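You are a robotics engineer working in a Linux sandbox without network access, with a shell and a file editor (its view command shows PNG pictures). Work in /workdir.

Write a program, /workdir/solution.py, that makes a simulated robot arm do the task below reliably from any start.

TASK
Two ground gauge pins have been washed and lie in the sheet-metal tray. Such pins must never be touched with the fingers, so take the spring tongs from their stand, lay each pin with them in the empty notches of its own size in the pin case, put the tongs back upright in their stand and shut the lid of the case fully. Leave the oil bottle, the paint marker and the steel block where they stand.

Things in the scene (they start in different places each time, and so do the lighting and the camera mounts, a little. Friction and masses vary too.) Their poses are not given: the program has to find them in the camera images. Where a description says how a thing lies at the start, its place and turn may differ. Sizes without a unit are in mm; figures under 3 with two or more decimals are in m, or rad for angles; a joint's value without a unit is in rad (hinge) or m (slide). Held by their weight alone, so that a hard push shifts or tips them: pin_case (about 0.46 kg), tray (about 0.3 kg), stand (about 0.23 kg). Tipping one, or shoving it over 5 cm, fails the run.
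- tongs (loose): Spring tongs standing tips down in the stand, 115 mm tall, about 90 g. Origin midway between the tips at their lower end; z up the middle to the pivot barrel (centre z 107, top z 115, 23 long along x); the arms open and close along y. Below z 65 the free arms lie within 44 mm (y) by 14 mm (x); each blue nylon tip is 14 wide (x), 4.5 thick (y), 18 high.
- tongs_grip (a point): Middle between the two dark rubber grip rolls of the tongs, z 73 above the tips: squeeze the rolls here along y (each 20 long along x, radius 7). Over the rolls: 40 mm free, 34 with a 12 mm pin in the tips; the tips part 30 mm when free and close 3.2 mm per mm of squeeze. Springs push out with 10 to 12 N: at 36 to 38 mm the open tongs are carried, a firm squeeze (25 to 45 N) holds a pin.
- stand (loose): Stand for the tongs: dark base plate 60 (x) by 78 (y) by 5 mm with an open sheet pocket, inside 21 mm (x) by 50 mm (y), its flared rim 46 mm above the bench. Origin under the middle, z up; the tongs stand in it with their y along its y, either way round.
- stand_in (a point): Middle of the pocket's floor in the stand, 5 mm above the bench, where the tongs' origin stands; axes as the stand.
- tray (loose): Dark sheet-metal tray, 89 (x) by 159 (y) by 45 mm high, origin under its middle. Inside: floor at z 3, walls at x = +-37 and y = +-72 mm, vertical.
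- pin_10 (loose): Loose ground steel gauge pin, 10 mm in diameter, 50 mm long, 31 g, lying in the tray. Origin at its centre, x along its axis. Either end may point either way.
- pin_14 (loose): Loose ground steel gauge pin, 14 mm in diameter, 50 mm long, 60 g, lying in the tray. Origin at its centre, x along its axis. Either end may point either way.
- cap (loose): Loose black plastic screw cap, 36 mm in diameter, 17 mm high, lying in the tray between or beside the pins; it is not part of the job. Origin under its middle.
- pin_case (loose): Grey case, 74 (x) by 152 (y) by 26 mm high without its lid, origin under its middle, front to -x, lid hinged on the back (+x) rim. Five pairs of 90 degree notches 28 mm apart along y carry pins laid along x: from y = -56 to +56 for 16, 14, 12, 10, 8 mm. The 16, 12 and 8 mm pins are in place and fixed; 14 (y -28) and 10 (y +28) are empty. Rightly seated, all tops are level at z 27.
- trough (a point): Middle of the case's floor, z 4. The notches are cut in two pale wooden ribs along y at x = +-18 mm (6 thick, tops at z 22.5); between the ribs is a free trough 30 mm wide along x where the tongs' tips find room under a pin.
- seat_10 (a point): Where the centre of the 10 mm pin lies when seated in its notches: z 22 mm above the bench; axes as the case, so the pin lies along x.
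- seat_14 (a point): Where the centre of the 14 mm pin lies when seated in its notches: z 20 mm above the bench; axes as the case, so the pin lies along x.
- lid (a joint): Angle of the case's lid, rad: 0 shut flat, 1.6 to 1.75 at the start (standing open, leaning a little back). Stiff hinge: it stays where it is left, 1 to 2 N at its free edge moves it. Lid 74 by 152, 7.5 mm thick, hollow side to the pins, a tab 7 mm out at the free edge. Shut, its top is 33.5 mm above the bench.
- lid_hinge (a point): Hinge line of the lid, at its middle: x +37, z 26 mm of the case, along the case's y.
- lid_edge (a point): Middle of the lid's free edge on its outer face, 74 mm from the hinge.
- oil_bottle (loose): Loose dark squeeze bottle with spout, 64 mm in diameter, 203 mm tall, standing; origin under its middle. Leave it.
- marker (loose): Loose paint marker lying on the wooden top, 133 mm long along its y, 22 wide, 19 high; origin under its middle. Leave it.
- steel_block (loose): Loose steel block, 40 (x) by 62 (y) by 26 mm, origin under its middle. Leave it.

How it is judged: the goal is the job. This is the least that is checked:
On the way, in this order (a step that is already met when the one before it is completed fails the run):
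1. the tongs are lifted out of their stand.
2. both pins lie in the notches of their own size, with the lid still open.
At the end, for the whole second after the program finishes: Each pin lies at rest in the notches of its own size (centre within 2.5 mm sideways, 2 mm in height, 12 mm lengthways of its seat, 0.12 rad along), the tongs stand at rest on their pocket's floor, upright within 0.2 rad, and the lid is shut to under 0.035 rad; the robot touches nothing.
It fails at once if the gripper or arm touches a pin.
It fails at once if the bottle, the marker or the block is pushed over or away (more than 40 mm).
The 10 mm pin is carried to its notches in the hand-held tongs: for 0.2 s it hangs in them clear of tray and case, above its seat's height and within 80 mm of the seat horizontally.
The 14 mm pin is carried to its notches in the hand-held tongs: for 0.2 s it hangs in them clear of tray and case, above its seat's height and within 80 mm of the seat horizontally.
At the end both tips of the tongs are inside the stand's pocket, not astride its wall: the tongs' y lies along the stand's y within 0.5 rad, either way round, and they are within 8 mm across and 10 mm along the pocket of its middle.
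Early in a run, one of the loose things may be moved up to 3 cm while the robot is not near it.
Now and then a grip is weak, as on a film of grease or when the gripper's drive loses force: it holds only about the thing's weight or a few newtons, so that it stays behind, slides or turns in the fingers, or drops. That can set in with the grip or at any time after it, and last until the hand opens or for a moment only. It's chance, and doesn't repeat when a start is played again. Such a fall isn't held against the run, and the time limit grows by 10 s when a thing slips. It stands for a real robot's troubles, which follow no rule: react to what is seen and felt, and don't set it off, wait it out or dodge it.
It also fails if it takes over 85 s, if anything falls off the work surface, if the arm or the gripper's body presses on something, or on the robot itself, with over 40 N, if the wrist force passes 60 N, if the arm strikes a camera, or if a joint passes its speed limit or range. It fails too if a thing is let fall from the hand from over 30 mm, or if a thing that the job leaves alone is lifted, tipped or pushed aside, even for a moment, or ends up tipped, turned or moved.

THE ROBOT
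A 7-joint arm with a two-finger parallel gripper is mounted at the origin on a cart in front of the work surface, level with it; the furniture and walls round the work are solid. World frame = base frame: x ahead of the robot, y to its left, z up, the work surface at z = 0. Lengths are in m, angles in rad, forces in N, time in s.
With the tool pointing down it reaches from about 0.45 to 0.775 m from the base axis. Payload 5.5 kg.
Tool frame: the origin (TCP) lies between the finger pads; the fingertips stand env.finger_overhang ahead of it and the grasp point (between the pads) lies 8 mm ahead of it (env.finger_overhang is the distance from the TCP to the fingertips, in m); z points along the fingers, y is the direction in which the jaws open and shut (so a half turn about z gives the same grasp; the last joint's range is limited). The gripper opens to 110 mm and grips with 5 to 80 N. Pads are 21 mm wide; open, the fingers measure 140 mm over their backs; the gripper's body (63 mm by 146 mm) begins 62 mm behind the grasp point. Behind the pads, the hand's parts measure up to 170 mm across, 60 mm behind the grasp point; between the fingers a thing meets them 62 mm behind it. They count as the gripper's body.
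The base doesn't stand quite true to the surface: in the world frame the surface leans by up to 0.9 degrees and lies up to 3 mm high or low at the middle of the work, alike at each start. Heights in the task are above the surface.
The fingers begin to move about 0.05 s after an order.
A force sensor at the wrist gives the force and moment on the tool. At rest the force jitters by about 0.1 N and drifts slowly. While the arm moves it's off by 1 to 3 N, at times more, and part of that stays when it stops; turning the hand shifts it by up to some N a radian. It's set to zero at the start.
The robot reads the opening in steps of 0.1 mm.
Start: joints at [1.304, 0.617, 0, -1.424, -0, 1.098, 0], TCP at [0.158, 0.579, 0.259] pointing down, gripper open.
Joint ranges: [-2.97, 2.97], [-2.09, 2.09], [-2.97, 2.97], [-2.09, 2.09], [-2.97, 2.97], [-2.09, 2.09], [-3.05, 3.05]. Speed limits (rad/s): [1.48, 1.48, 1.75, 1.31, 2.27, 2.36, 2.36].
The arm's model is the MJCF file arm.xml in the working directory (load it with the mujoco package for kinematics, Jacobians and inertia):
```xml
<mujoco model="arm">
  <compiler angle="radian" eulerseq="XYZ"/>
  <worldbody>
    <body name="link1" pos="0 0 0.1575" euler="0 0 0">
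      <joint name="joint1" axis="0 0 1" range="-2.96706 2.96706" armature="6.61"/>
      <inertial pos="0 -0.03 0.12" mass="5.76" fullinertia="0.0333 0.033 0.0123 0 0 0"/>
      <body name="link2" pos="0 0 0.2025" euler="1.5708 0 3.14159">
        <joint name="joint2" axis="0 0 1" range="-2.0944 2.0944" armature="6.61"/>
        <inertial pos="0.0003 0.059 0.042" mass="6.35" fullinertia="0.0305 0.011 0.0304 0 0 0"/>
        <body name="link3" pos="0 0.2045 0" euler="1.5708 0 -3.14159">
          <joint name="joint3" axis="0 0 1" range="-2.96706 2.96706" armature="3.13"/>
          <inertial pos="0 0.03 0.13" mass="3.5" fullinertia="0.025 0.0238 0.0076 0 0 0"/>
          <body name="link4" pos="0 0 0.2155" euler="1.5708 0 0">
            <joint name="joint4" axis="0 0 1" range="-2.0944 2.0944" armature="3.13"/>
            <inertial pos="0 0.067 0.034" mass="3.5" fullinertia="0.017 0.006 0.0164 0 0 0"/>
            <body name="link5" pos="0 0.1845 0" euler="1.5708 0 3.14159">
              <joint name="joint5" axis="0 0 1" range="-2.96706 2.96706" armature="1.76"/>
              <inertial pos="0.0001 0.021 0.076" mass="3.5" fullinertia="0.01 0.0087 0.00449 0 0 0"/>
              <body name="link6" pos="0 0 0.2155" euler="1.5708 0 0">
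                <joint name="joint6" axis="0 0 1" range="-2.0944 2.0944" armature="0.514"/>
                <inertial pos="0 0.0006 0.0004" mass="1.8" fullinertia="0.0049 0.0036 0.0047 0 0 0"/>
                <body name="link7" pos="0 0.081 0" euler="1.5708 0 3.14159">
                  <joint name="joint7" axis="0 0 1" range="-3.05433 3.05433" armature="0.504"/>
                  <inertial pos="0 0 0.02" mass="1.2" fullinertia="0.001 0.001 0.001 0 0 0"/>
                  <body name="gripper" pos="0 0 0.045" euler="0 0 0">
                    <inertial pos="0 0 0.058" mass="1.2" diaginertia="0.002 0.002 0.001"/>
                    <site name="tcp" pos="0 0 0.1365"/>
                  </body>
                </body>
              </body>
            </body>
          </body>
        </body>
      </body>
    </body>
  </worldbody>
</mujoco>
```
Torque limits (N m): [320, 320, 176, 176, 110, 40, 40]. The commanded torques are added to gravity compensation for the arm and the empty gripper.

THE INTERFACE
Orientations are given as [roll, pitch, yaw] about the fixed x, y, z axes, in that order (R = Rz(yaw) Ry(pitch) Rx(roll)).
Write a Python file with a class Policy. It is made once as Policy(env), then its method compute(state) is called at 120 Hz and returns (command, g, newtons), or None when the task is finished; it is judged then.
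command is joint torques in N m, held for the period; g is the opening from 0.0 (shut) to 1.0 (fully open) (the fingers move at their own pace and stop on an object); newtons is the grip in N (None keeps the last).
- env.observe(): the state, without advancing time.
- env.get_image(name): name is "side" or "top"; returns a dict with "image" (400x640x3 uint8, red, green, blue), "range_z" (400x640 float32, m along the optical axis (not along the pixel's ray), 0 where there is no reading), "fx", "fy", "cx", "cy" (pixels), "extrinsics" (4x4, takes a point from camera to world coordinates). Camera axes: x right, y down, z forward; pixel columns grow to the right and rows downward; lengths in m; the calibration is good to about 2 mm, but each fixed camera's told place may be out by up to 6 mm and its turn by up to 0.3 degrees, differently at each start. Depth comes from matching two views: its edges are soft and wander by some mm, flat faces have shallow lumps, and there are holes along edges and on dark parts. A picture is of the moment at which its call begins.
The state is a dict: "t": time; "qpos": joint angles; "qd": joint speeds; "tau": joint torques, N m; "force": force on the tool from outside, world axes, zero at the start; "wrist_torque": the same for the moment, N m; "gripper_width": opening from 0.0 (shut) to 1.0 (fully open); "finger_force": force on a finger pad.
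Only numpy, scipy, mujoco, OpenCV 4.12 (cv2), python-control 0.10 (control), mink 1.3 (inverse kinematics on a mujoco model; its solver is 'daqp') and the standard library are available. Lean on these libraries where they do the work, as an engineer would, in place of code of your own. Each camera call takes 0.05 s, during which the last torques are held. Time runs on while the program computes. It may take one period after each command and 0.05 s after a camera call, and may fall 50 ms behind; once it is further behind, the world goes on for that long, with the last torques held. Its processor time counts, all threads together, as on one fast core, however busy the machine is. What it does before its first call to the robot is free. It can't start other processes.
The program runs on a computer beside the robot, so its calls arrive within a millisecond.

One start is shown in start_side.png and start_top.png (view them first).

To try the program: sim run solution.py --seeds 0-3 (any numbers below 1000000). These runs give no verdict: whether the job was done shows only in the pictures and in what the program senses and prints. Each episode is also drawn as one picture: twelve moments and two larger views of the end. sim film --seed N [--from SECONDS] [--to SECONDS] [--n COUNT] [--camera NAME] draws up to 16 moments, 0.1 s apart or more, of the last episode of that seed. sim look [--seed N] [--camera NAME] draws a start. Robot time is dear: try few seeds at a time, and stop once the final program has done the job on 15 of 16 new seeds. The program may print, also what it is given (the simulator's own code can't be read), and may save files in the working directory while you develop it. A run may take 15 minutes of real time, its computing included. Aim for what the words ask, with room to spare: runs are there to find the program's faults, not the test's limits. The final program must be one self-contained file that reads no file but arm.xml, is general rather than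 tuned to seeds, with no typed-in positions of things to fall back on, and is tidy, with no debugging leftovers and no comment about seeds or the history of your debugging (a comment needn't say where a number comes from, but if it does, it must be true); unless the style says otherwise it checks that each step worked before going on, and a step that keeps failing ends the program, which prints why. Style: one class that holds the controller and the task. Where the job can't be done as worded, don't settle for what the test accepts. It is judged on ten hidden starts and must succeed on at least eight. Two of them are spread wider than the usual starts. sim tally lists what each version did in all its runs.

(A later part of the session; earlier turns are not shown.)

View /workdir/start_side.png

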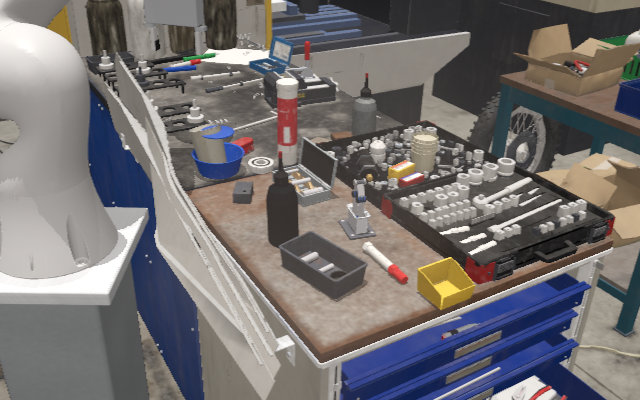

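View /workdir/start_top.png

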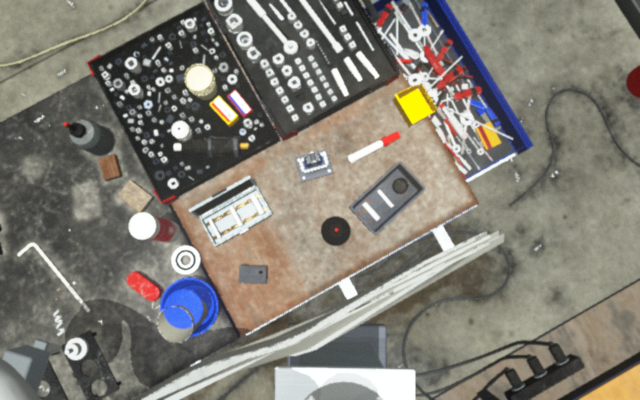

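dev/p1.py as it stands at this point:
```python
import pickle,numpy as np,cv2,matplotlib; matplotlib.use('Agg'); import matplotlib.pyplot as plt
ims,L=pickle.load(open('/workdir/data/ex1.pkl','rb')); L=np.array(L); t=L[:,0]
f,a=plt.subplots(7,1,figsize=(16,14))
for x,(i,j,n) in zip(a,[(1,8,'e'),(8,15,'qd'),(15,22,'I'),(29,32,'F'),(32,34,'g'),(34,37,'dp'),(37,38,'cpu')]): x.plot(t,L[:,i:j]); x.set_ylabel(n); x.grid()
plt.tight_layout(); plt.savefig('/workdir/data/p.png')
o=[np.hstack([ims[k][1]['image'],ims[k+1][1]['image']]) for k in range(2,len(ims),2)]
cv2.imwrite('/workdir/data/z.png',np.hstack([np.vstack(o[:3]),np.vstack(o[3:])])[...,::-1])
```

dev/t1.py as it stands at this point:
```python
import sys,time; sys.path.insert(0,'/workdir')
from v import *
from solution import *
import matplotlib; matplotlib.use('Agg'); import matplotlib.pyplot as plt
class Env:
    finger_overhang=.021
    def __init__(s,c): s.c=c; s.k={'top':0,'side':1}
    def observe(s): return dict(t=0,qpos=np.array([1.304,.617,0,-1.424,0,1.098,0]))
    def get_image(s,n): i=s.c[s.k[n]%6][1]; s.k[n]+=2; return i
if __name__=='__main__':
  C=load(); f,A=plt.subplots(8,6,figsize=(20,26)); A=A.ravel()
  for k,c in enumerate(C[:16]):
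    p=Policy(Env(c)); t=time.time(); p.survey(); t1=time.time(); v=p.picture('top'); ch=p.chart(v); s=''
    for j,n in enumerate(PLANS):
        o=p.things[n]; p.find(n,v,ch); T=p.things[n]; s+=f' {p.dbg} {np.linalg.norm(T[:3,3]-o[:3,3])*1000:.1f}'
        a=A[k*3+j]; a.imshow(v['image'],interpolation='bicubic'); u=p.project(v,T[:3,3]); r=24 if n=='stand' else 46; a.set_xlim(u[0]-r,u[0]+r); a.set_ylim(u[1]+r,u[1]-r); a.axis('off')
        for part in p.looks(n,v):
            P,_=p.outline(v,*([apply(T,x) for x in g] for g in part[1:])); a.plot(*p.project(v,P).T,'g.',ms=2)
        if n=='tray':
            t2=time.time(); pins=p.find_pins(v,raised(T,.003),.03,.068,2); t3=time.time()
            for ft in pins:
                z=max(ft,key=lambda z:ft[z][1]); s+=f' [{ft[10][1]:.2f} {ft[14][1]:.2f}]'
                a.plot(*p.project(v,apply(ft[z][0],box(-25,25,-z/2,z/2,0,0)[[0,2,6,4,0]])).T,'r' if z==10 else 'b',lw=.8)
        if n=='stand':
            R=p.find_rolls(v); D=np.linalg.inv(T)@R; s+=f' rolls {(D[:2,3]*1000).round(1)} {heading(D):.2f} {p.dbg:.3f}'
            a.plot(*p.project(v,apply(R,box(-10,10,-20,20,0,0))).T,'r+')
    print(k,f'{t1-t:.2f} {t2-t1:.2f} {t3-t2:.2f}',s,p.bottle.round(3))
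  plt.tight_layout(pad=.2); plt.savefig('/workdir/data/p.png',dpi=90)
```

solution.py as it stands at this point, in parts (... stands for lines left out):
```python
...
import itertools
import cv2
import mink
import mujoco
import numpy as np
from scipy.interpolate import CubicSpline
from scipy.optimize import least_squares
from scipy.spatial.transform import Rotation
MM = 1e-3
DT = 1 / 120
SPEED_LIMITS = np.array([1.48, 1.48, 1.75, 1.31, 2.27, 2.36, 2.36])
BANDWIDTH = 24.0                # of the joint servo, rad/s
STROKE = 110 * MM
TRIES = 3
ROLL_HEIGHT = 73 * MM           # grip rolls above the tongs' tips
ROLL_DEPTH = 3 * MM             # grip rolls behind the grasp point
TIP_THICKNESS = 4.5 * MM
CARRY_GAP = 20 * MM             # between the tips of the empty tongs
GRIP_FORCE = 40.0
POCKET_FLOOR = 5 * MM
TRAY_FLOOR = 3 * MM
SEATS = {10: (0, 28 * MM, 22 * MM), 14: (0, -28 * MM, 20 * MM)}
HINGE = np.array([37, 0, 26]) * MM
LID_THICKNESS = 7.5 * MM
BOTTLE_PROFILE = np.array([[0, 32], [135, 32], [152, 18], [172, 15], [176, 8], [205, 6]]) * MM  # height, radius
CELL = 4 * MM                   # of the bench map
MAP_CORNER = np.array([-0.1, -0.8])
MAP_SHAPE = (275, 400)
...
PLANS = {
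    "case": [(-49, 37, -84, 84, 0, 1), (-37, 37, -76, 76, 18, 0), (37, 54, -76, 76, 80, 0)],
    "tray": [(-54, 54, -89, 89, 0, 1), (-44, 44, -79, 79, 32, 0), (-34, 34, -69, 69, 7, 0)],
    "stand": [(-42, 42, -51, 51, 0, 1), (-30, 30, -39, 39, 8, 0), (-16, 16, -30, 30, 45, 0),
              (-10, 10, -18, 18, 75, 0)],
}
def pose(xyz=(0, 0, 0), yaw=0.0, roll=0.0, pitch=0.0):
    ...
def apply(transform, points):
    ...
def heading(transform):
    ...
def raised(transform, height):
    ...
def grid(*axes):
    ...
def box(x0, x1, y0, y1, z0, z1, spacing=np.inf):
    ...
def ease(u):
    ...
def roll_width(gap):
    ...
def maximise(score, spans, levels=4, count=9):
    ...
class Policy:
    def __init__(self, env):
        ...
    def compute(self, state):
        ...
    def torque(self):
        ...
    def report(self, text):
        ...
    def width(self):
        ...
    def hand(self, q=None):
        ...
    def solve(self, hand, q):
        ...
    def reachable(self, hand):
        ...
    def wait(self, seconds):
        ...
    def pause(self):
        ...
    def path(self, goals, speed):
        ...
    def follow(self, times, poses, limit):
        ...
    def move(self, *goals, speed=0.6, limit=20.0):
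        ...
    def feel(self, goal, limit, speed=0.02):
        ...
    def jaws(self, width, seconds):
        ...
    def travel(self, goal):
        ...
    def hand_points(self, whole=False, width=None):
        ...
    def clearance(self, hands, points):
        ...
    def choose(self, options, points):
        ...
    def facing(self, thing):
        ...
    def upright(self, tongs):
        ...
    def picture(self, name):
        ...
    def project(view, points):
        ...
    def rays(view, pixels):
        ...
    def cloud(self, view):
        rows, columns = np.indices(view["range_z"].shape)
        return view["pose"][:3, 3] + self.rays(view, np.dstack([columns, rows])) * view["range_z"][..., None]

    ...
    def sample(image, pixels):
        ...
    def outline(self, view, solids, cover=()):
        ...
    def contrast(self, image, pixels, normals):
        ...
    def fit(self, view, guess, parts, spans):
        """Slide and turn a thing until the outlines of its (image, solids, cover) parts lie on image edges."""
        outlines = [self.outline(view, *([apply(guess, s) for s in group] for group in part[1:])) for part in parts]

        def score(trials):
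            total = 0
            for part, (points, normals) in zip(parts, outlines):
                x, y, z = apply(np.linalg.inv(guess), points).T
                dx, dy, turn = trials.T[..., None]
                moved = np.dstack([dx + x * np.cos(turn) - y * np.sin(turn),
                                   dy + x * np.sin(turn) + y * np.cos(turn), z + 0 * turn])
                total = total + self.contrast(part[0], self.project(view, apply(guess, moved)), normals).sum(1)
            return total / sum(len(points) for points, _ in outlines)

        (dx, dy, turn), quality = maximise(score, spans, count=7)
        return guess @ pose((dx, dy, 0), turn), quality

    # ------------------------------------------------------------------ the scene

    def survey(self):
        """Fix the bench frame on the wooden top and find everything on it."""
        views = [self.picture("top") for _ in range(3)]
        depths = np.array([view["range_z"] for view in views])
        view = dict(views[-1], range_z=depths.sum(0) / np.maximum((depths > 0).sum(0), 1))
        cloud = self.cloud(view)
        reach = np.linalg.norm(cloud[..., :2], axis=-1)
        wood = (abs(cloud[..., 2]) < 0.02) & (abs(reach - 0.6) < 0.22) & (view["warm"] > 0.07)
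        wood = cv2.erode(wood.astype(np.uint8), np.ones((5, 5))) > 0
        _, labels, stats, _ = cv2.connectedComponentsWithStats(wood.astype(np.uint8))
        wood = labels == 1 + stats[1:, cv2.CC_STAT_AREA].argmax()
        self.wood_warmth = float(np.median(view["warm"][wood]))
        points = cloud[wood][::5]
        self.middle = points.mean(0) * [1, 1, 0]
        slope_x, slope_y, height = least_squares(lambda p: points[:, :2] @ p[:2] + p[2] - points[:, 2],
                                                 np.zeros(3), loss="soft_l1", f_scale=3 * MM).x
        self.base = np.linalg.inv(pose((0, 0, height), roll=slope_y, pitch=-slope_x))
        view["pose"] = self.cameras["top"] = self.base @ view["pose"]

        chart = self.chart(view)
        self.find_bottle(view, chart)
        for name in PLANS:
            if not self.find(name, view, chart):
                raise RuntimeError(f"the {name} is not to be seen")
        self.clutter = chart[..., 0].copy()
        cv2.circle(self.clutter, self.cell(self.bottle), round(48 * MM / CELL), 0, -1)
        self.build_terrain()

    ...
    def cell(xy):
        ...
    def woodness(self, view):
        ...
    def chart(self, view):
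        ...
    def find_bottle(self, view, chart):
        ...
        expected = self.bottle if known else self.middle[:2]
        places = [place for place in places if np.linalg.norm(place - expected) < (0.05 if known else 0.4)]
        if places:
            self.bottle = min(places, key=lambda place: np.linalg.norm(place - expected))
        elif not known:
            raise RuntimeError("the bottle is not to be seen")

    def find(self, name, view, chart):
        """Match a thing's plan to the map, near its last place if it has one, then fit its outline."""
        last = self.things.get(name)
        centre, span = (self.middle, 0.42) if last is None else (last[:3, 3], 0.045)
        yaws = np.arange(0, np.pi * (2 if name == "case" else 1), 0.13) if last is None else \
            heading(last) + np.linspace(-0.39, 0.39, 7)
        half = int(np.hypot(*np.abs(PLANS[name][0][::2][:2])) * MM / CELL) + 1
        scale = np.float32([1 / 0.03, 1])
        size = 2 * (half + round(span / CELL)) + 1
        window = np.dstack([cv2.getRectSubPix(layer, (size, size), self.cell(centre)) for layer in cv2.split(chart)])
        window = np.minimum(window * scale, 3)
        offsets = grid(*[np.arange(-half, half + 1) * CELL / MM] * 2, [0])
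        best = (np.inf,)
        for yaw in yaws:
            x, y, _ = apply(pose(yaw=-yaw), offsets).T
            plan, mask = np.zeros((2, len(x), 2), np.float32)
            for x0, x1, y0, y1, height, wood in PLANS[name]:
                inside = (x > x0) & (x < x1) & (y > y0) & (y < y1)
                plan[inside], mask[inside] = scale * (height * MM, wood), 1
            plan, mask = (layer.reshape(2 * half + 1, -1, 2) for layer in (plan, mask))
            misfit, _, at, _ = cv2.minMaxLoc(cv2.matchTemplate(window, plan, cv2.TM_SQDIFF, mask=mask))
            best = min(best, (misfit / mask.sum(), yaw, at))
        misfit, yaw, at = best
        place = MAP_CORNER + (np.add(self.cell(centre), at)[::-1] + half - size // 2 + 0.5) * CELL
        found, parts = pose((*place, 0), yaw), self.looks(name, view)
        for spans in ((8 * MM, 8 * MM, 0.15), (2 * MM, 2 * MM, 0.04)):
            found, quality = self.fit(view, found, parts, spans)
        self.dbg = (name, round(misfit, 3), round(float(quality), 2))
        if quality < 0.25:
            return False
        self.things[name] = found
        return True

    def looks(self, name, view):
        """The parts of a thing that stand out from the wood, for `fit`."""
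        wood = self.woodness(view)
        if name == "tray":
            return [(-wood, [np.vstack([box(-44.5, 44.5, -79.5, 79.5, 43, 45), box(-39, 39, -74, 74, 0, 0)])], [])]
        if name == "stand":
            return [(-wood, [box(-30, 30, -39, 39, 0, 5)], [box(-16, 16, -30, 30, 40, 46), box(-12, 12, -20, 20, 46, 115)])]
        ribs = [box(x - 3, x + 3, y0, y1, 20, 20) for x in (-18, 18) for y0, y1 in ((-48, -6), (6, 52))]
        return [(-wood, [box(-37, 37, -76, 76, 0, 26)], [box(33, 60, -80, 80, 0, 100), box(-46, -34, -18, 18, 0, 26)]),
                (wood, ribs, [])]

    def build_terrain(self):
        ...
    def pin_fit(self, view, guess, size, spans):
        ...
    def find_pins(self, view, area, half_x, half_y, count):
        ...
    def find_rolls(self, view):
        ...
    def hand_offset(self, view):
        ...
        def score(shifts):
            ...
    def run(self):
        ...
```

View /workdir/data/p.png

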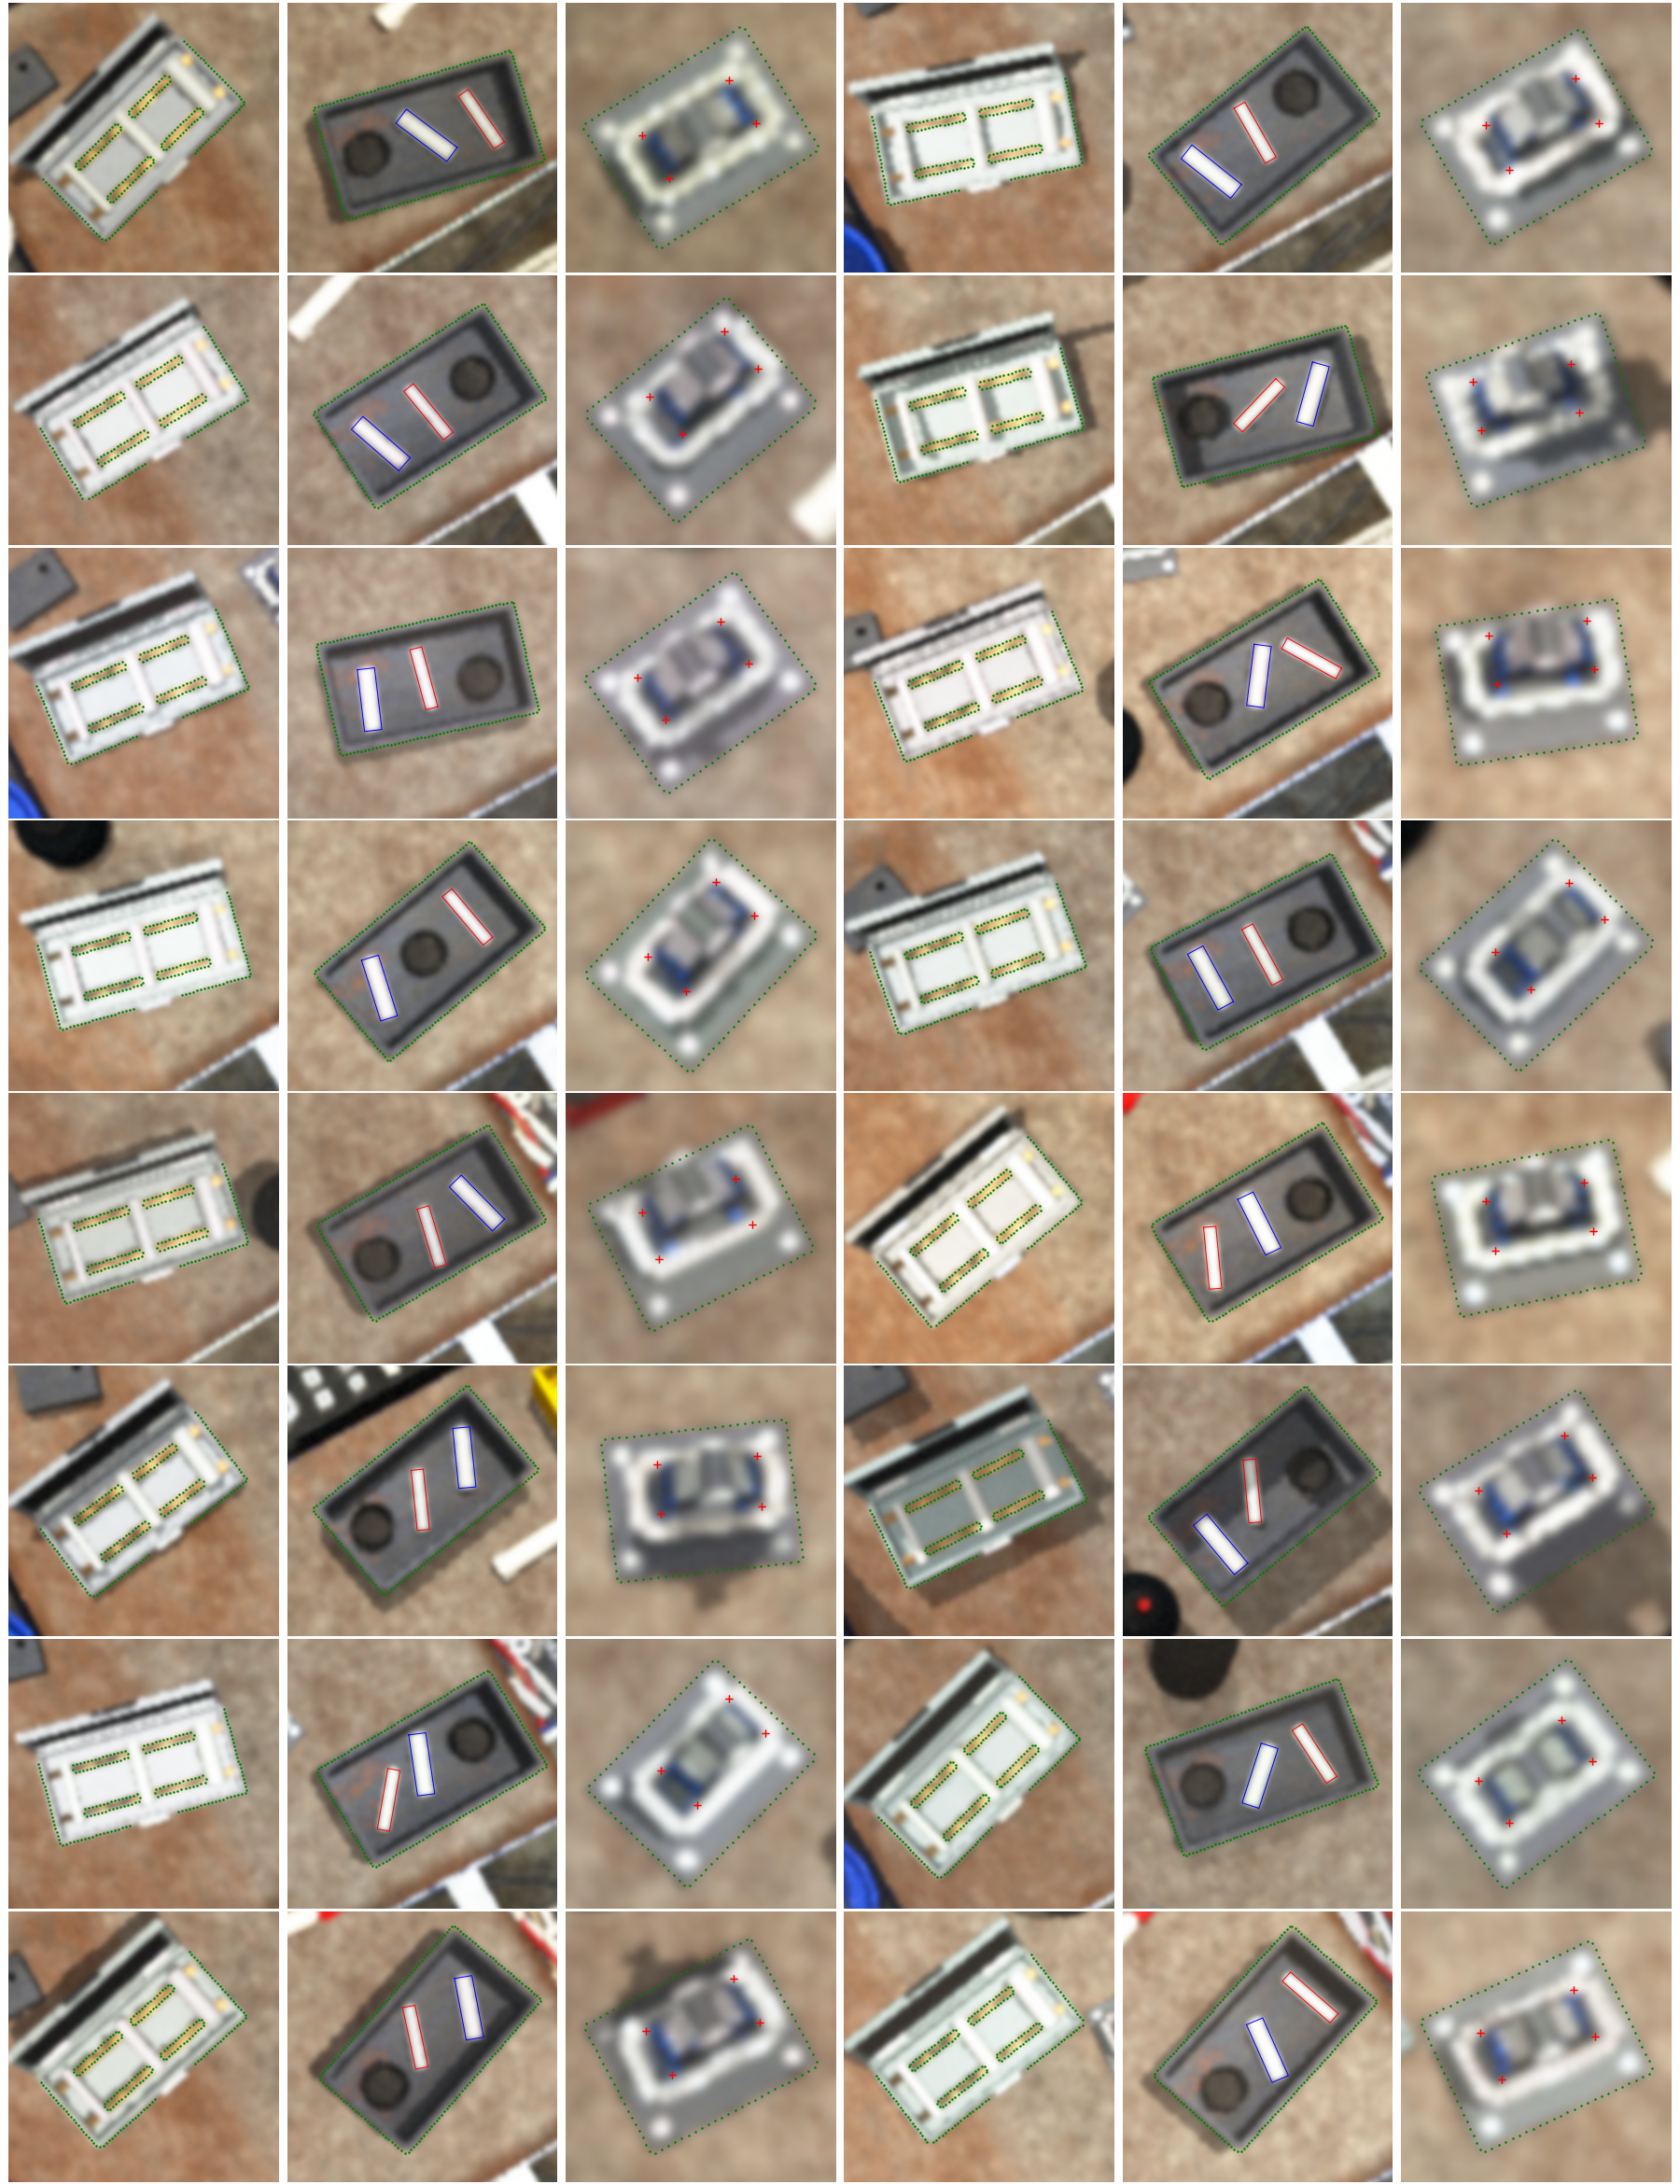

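```bash
cd /workdir; python - <<'E'
s=open('solution.py').read()
a=s.index('    def find(self, name'); b=s.index('    def looks(self')
s=s[:a]+'''    def match(self, name, chart, centre, span, yaws, stride):
        """The place and turn near a centre at which a thing's plan best matches the map."""
        half = int(np.hypot(PLANS[name][0][0], PLANS[name][0][2]) * MM / CELL / stride) + 1
        reach = round(span / CELL / stride)
        size = 2 * (half + reach) + 1
        scale = np.float32([1 / 0.03, 1])
        window = np.dstack([cv2.getRectSubPix(layer, (size * stride,) * 2, self.cell(centre)) for layer in cv2.split(chart)])
        window = np.minimum(cv2.resize(window, (size, size), interpolation=cv2.INTER_AREA) * scale, 3)
        window = np.dstack([window, (window ** 2).sum(-1)])
        offsets = grid(*[np.arange(-half, half + 1) * stride * CELL / MM] * 2, [0])
        best = (np.inf,)
        for yaw in yaws:
            x, y, _ = apply(pose(yaw=-yaw), offsets).T
            plan = np.zeros((len(x), 3), np.float32)
            for x0, x1, y0, y1, height, wood in PLANS[name]:
                plan[(x > x0) & (x < x1) & (y > y0) & (y < y1)] = (*scale * (height * MM, wood), 1)
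            kernel = (plan * np.float32([-2, -2, 1])).reshape(2 * half + 1, -1, 3)
            least, _, at, _ = cv2.minMaxLoc(cv2.matchTemplate(window, kernel, cv2.TM_CCORR))
            best = min(best, ((least + (plan[:, :2] ** 2).sum()) / plan[:, 2].sum(), yaw, at))
        _, yaw, at = best
        cell = (np.array(self.cell(centre)) + (np.array(at) - reach) * stride)[::-1]
        return pose((*MAP_CORNER + (cell + 0.5) * CELL, 0), yaw)

    def find(self, name, view, chart):
        """Locate a thing in the map, near its last place if it has one, then fit its outline in the image."""
        found = self.things.get(name)
        if found is None:
            found = self.match(name, chart, self.middle, 0.4, np.arange(0, 2 * np.pi, 0.2), 2)
        found = self.match(name, chart, found[:3, 3], 0.04, heading(found) + np.linspace(-0.39, 0.39, 7), 1)
        parts = self.looks(name, view)
        for spans in ((8 * MM, 8 * MM, 0.15), (2 * MM, 2 * MM, 0.04)):
            found, quality = self.fit(view, found, parts, spans)
        self.dbg = (name, round(float(quality), 2))
        if quality > 0.3:
            self.things[name] = found
        return quality > 0.3

'''+s[b:]
s=s.replace('''        (dx, dy, turn), quality = maximise(score, spans, count=7)''','''        (dx, dy, turn), quality = maximise(score, spans, levels=3, count=7)''')
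s=s.replace('''        rows, columns = np.indices(view["range_z"].shape)
        return view["pose"][:3, 3] + self.rays(view, np.dstack([columns, rows])) * view["range_z"][..., None]''','''        if "cloud" not in view:
            rows, columns = np.indices(view["range_z"].shape)
            view["cloud"] = view["pose"][:3, 3] + self.rays(view, np.dstack([columns, rows])) * view["range_z"][..., None]
        return view["cloud"]''')
s=s.replace('''        view["pose"] = self.cameras["top"] = self.base @ view["pose"]
''','''        view["pose"] = self.cameras["top"] = self.base @ view["pose"]
        view["cloud"] = apply(self.base, cloud)
''')
open('solution.py','w').write(s)
E
python dev/t1.py | cut -c1-130
cat > dev/t2.py <<'E'
from t1 import *
ims,L=pickle.load(open('/workdir/data/ex1.pkl','rb'))
p=Policy(Env(load()[0])); f,A=plt.subplots(3,3,figsize=(18,18)); A=A.ravel()
for a,k in zip(A,(6,8,3,5,7,9,11,13)):
    n,i,st=ims[k]; p.state=st; p.env.get_image=lambda n:i; v=p.picture(n); t=time.time(); o,q=p.hand_offset(v); print(n,o.round(2),q,time.time()-t)
    a.imshow(v['image'],interpolation='bicubic'); P=p.dbg2+o; a.plot(*P.T,'r.',ms=3); u=P.mean(0); a.set_xlim(u[0]-60,u[0]+60); a.set_ylim(u[1]+60,u[1]-60)
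plt.tight_layout(pad=.2); plt.savefig('/workdir/data/p.png',dpi=90)
E
python dev/t2.py
```

View /workdir/data/p.png

```text
0 2.86 0.31 0.05  ('case', 0.58) 0.2 ('tray', 0.54) 0.1 [0.48 0.36] [0.41 0.44] ('stand', 0.62) 0.2 rolls [-0.  -0.2] 0.01 0.123 [
1 2.17 0.32 0.05  ('case', 0.58) 0.1 ('tray', 0.53) 0.1 [0.34 0.42] [0.40 0.32] ('stand', 0.53) 0.0 rolls [-3.3  0. ] -0.09 0.050 
2 1.95 0.29 0.05  ('case', 0.56) 0.1 ('tray', 0.52) 0.1 [0.37 0.39] [0.39 0.29] ('stand', 0.58) 0.0 rolls [-1.   1.8] 0.02 0.068 [
3 2.32 0.36 0.05  ('case', 0.59) 0.1 ('tray', 0.53) 0.2 [0.36 0.43] [0.42 0.33] ('stand', 0.63) 0.0 rolls [ 3.3 -1.1] -0.16 0.071 
4 2.16 0.47 0.09  ('case', 0.66) 0.1 ('tray', 0.46) 0.1 [0.32 0.39] [0.38 0.30] ('stand', 0.48) 0.1 rolls [-0.7  0.7] -0.02 0.061 
5 2.26 0.30 0.05  ('case', 0.64) 0.1 ('tray', 0.52) 0.1 [0.44 0.37] [0.35 0.38] ('stand', 0.58) 0.1 rolls [0.  0.7] 0.01 0.091 [0.
6 1.95 0.32 0.05  ('case', 0.67) 0.0 ('tray', 0.53) 0.1 [0.44 0.35] [0.36 0.41] ('stand', 0.58) 0.1 rolls [-1.   0.7] 0.02 0.099 [
7 2.00 0.31 0.05  ('case', 0.61) 0.1 ('tray', 0.53) 0.0 [0.37 0.39] [0.40 0.27] ('stand', 0.6) 0.1 rolls [0.3 1.1] -0.01 0.103 [0.
8 2.17 0.34 0.06  ('case', 0.55) 0.1 ('tray', 0.5) 0.2 [0.41 0.47] [0.48 0.37] ('stand', 0.54) 0.1 rolls [ 7.7 -3.1] -0.12 0.058 [
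9 2.17 0.32 0.06  ('case', 0.66) 0.1 ('tray', 0.52) 0.2 [0.46 0.39] [0.34 0.42] ('stand', 0.63) 0.1 rolls [-5.7  0.2] -0.03 0.081 
10 2.30 0.33 0.05  ('case', 0.55) 0.0 ('tray', 0.55) 0.1 [0.41 0.48] [0.42 0.31] ('stand', 0.59) 0.1 rolls [ 1.7 -1.3] -0.03 0.078
11 2.37 0.32 0.06  ('case', 0.57) 0.1 ('tray', 0.51) 0.0 [0.52 0.44] [0.40 0.51] ('stand', 0.54) 0.1 rolls [-1.3  0. ] 0.02 0.102 
12 2.48 0.45 0.08  ('case', 0.62) 0.1 ('tray', 0.55) 0.1 [0.45 0.35] [0.37 0.43] ('stand', 0.6) 0.0 rolls [0.  0.4] 0.02 0.077 [0.
13 2.63 0.40 0.08  ('case', 0.55) 0.1 ('tray', 0.49) 0.1 [0.47 0.39] [0.37 0.42] ('stand', 0.53) 0.1 rolls [-0.3 -0.2] -0.02 0.060
14 2.05 0.31 0.05  ('case', 0.5) 0.1 ('tray', 0.5) 0.1 [0.42 0.49] [0.45 0.34] ('stand', 0.52) 0.1 rolls [-1.   0.2] 0.05 0.087 [0
15 1.91 0.29 0.05  ('case', 0.64) 0.0 ('tray', 0.45) 0.0 [0.46 0.41] [0.35 0.43] ('stand', 0.52) 0.2 rolls [0.3 1.3] -0.01 0.093 [
top [-3.33  2.78] 0.78205705 0.016603708267211914
top [-3.44  2.11] 0.75599366 0.013260126113891602
side [2.44 0.89] 0.60954887 0.014878034591674805
side [2.22 0.78] 0.5584085 0.015189170837402344
side [1.78 1.33] 0.7354918 0.015478134155273438
side [1.89 1.44] 0.7437261 0.015066862106323242
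side [2.11 1.78] 0.56490105 0.016173839569091797
side [2.22 1.  ] 0.59982985 0.019517183303833008
```

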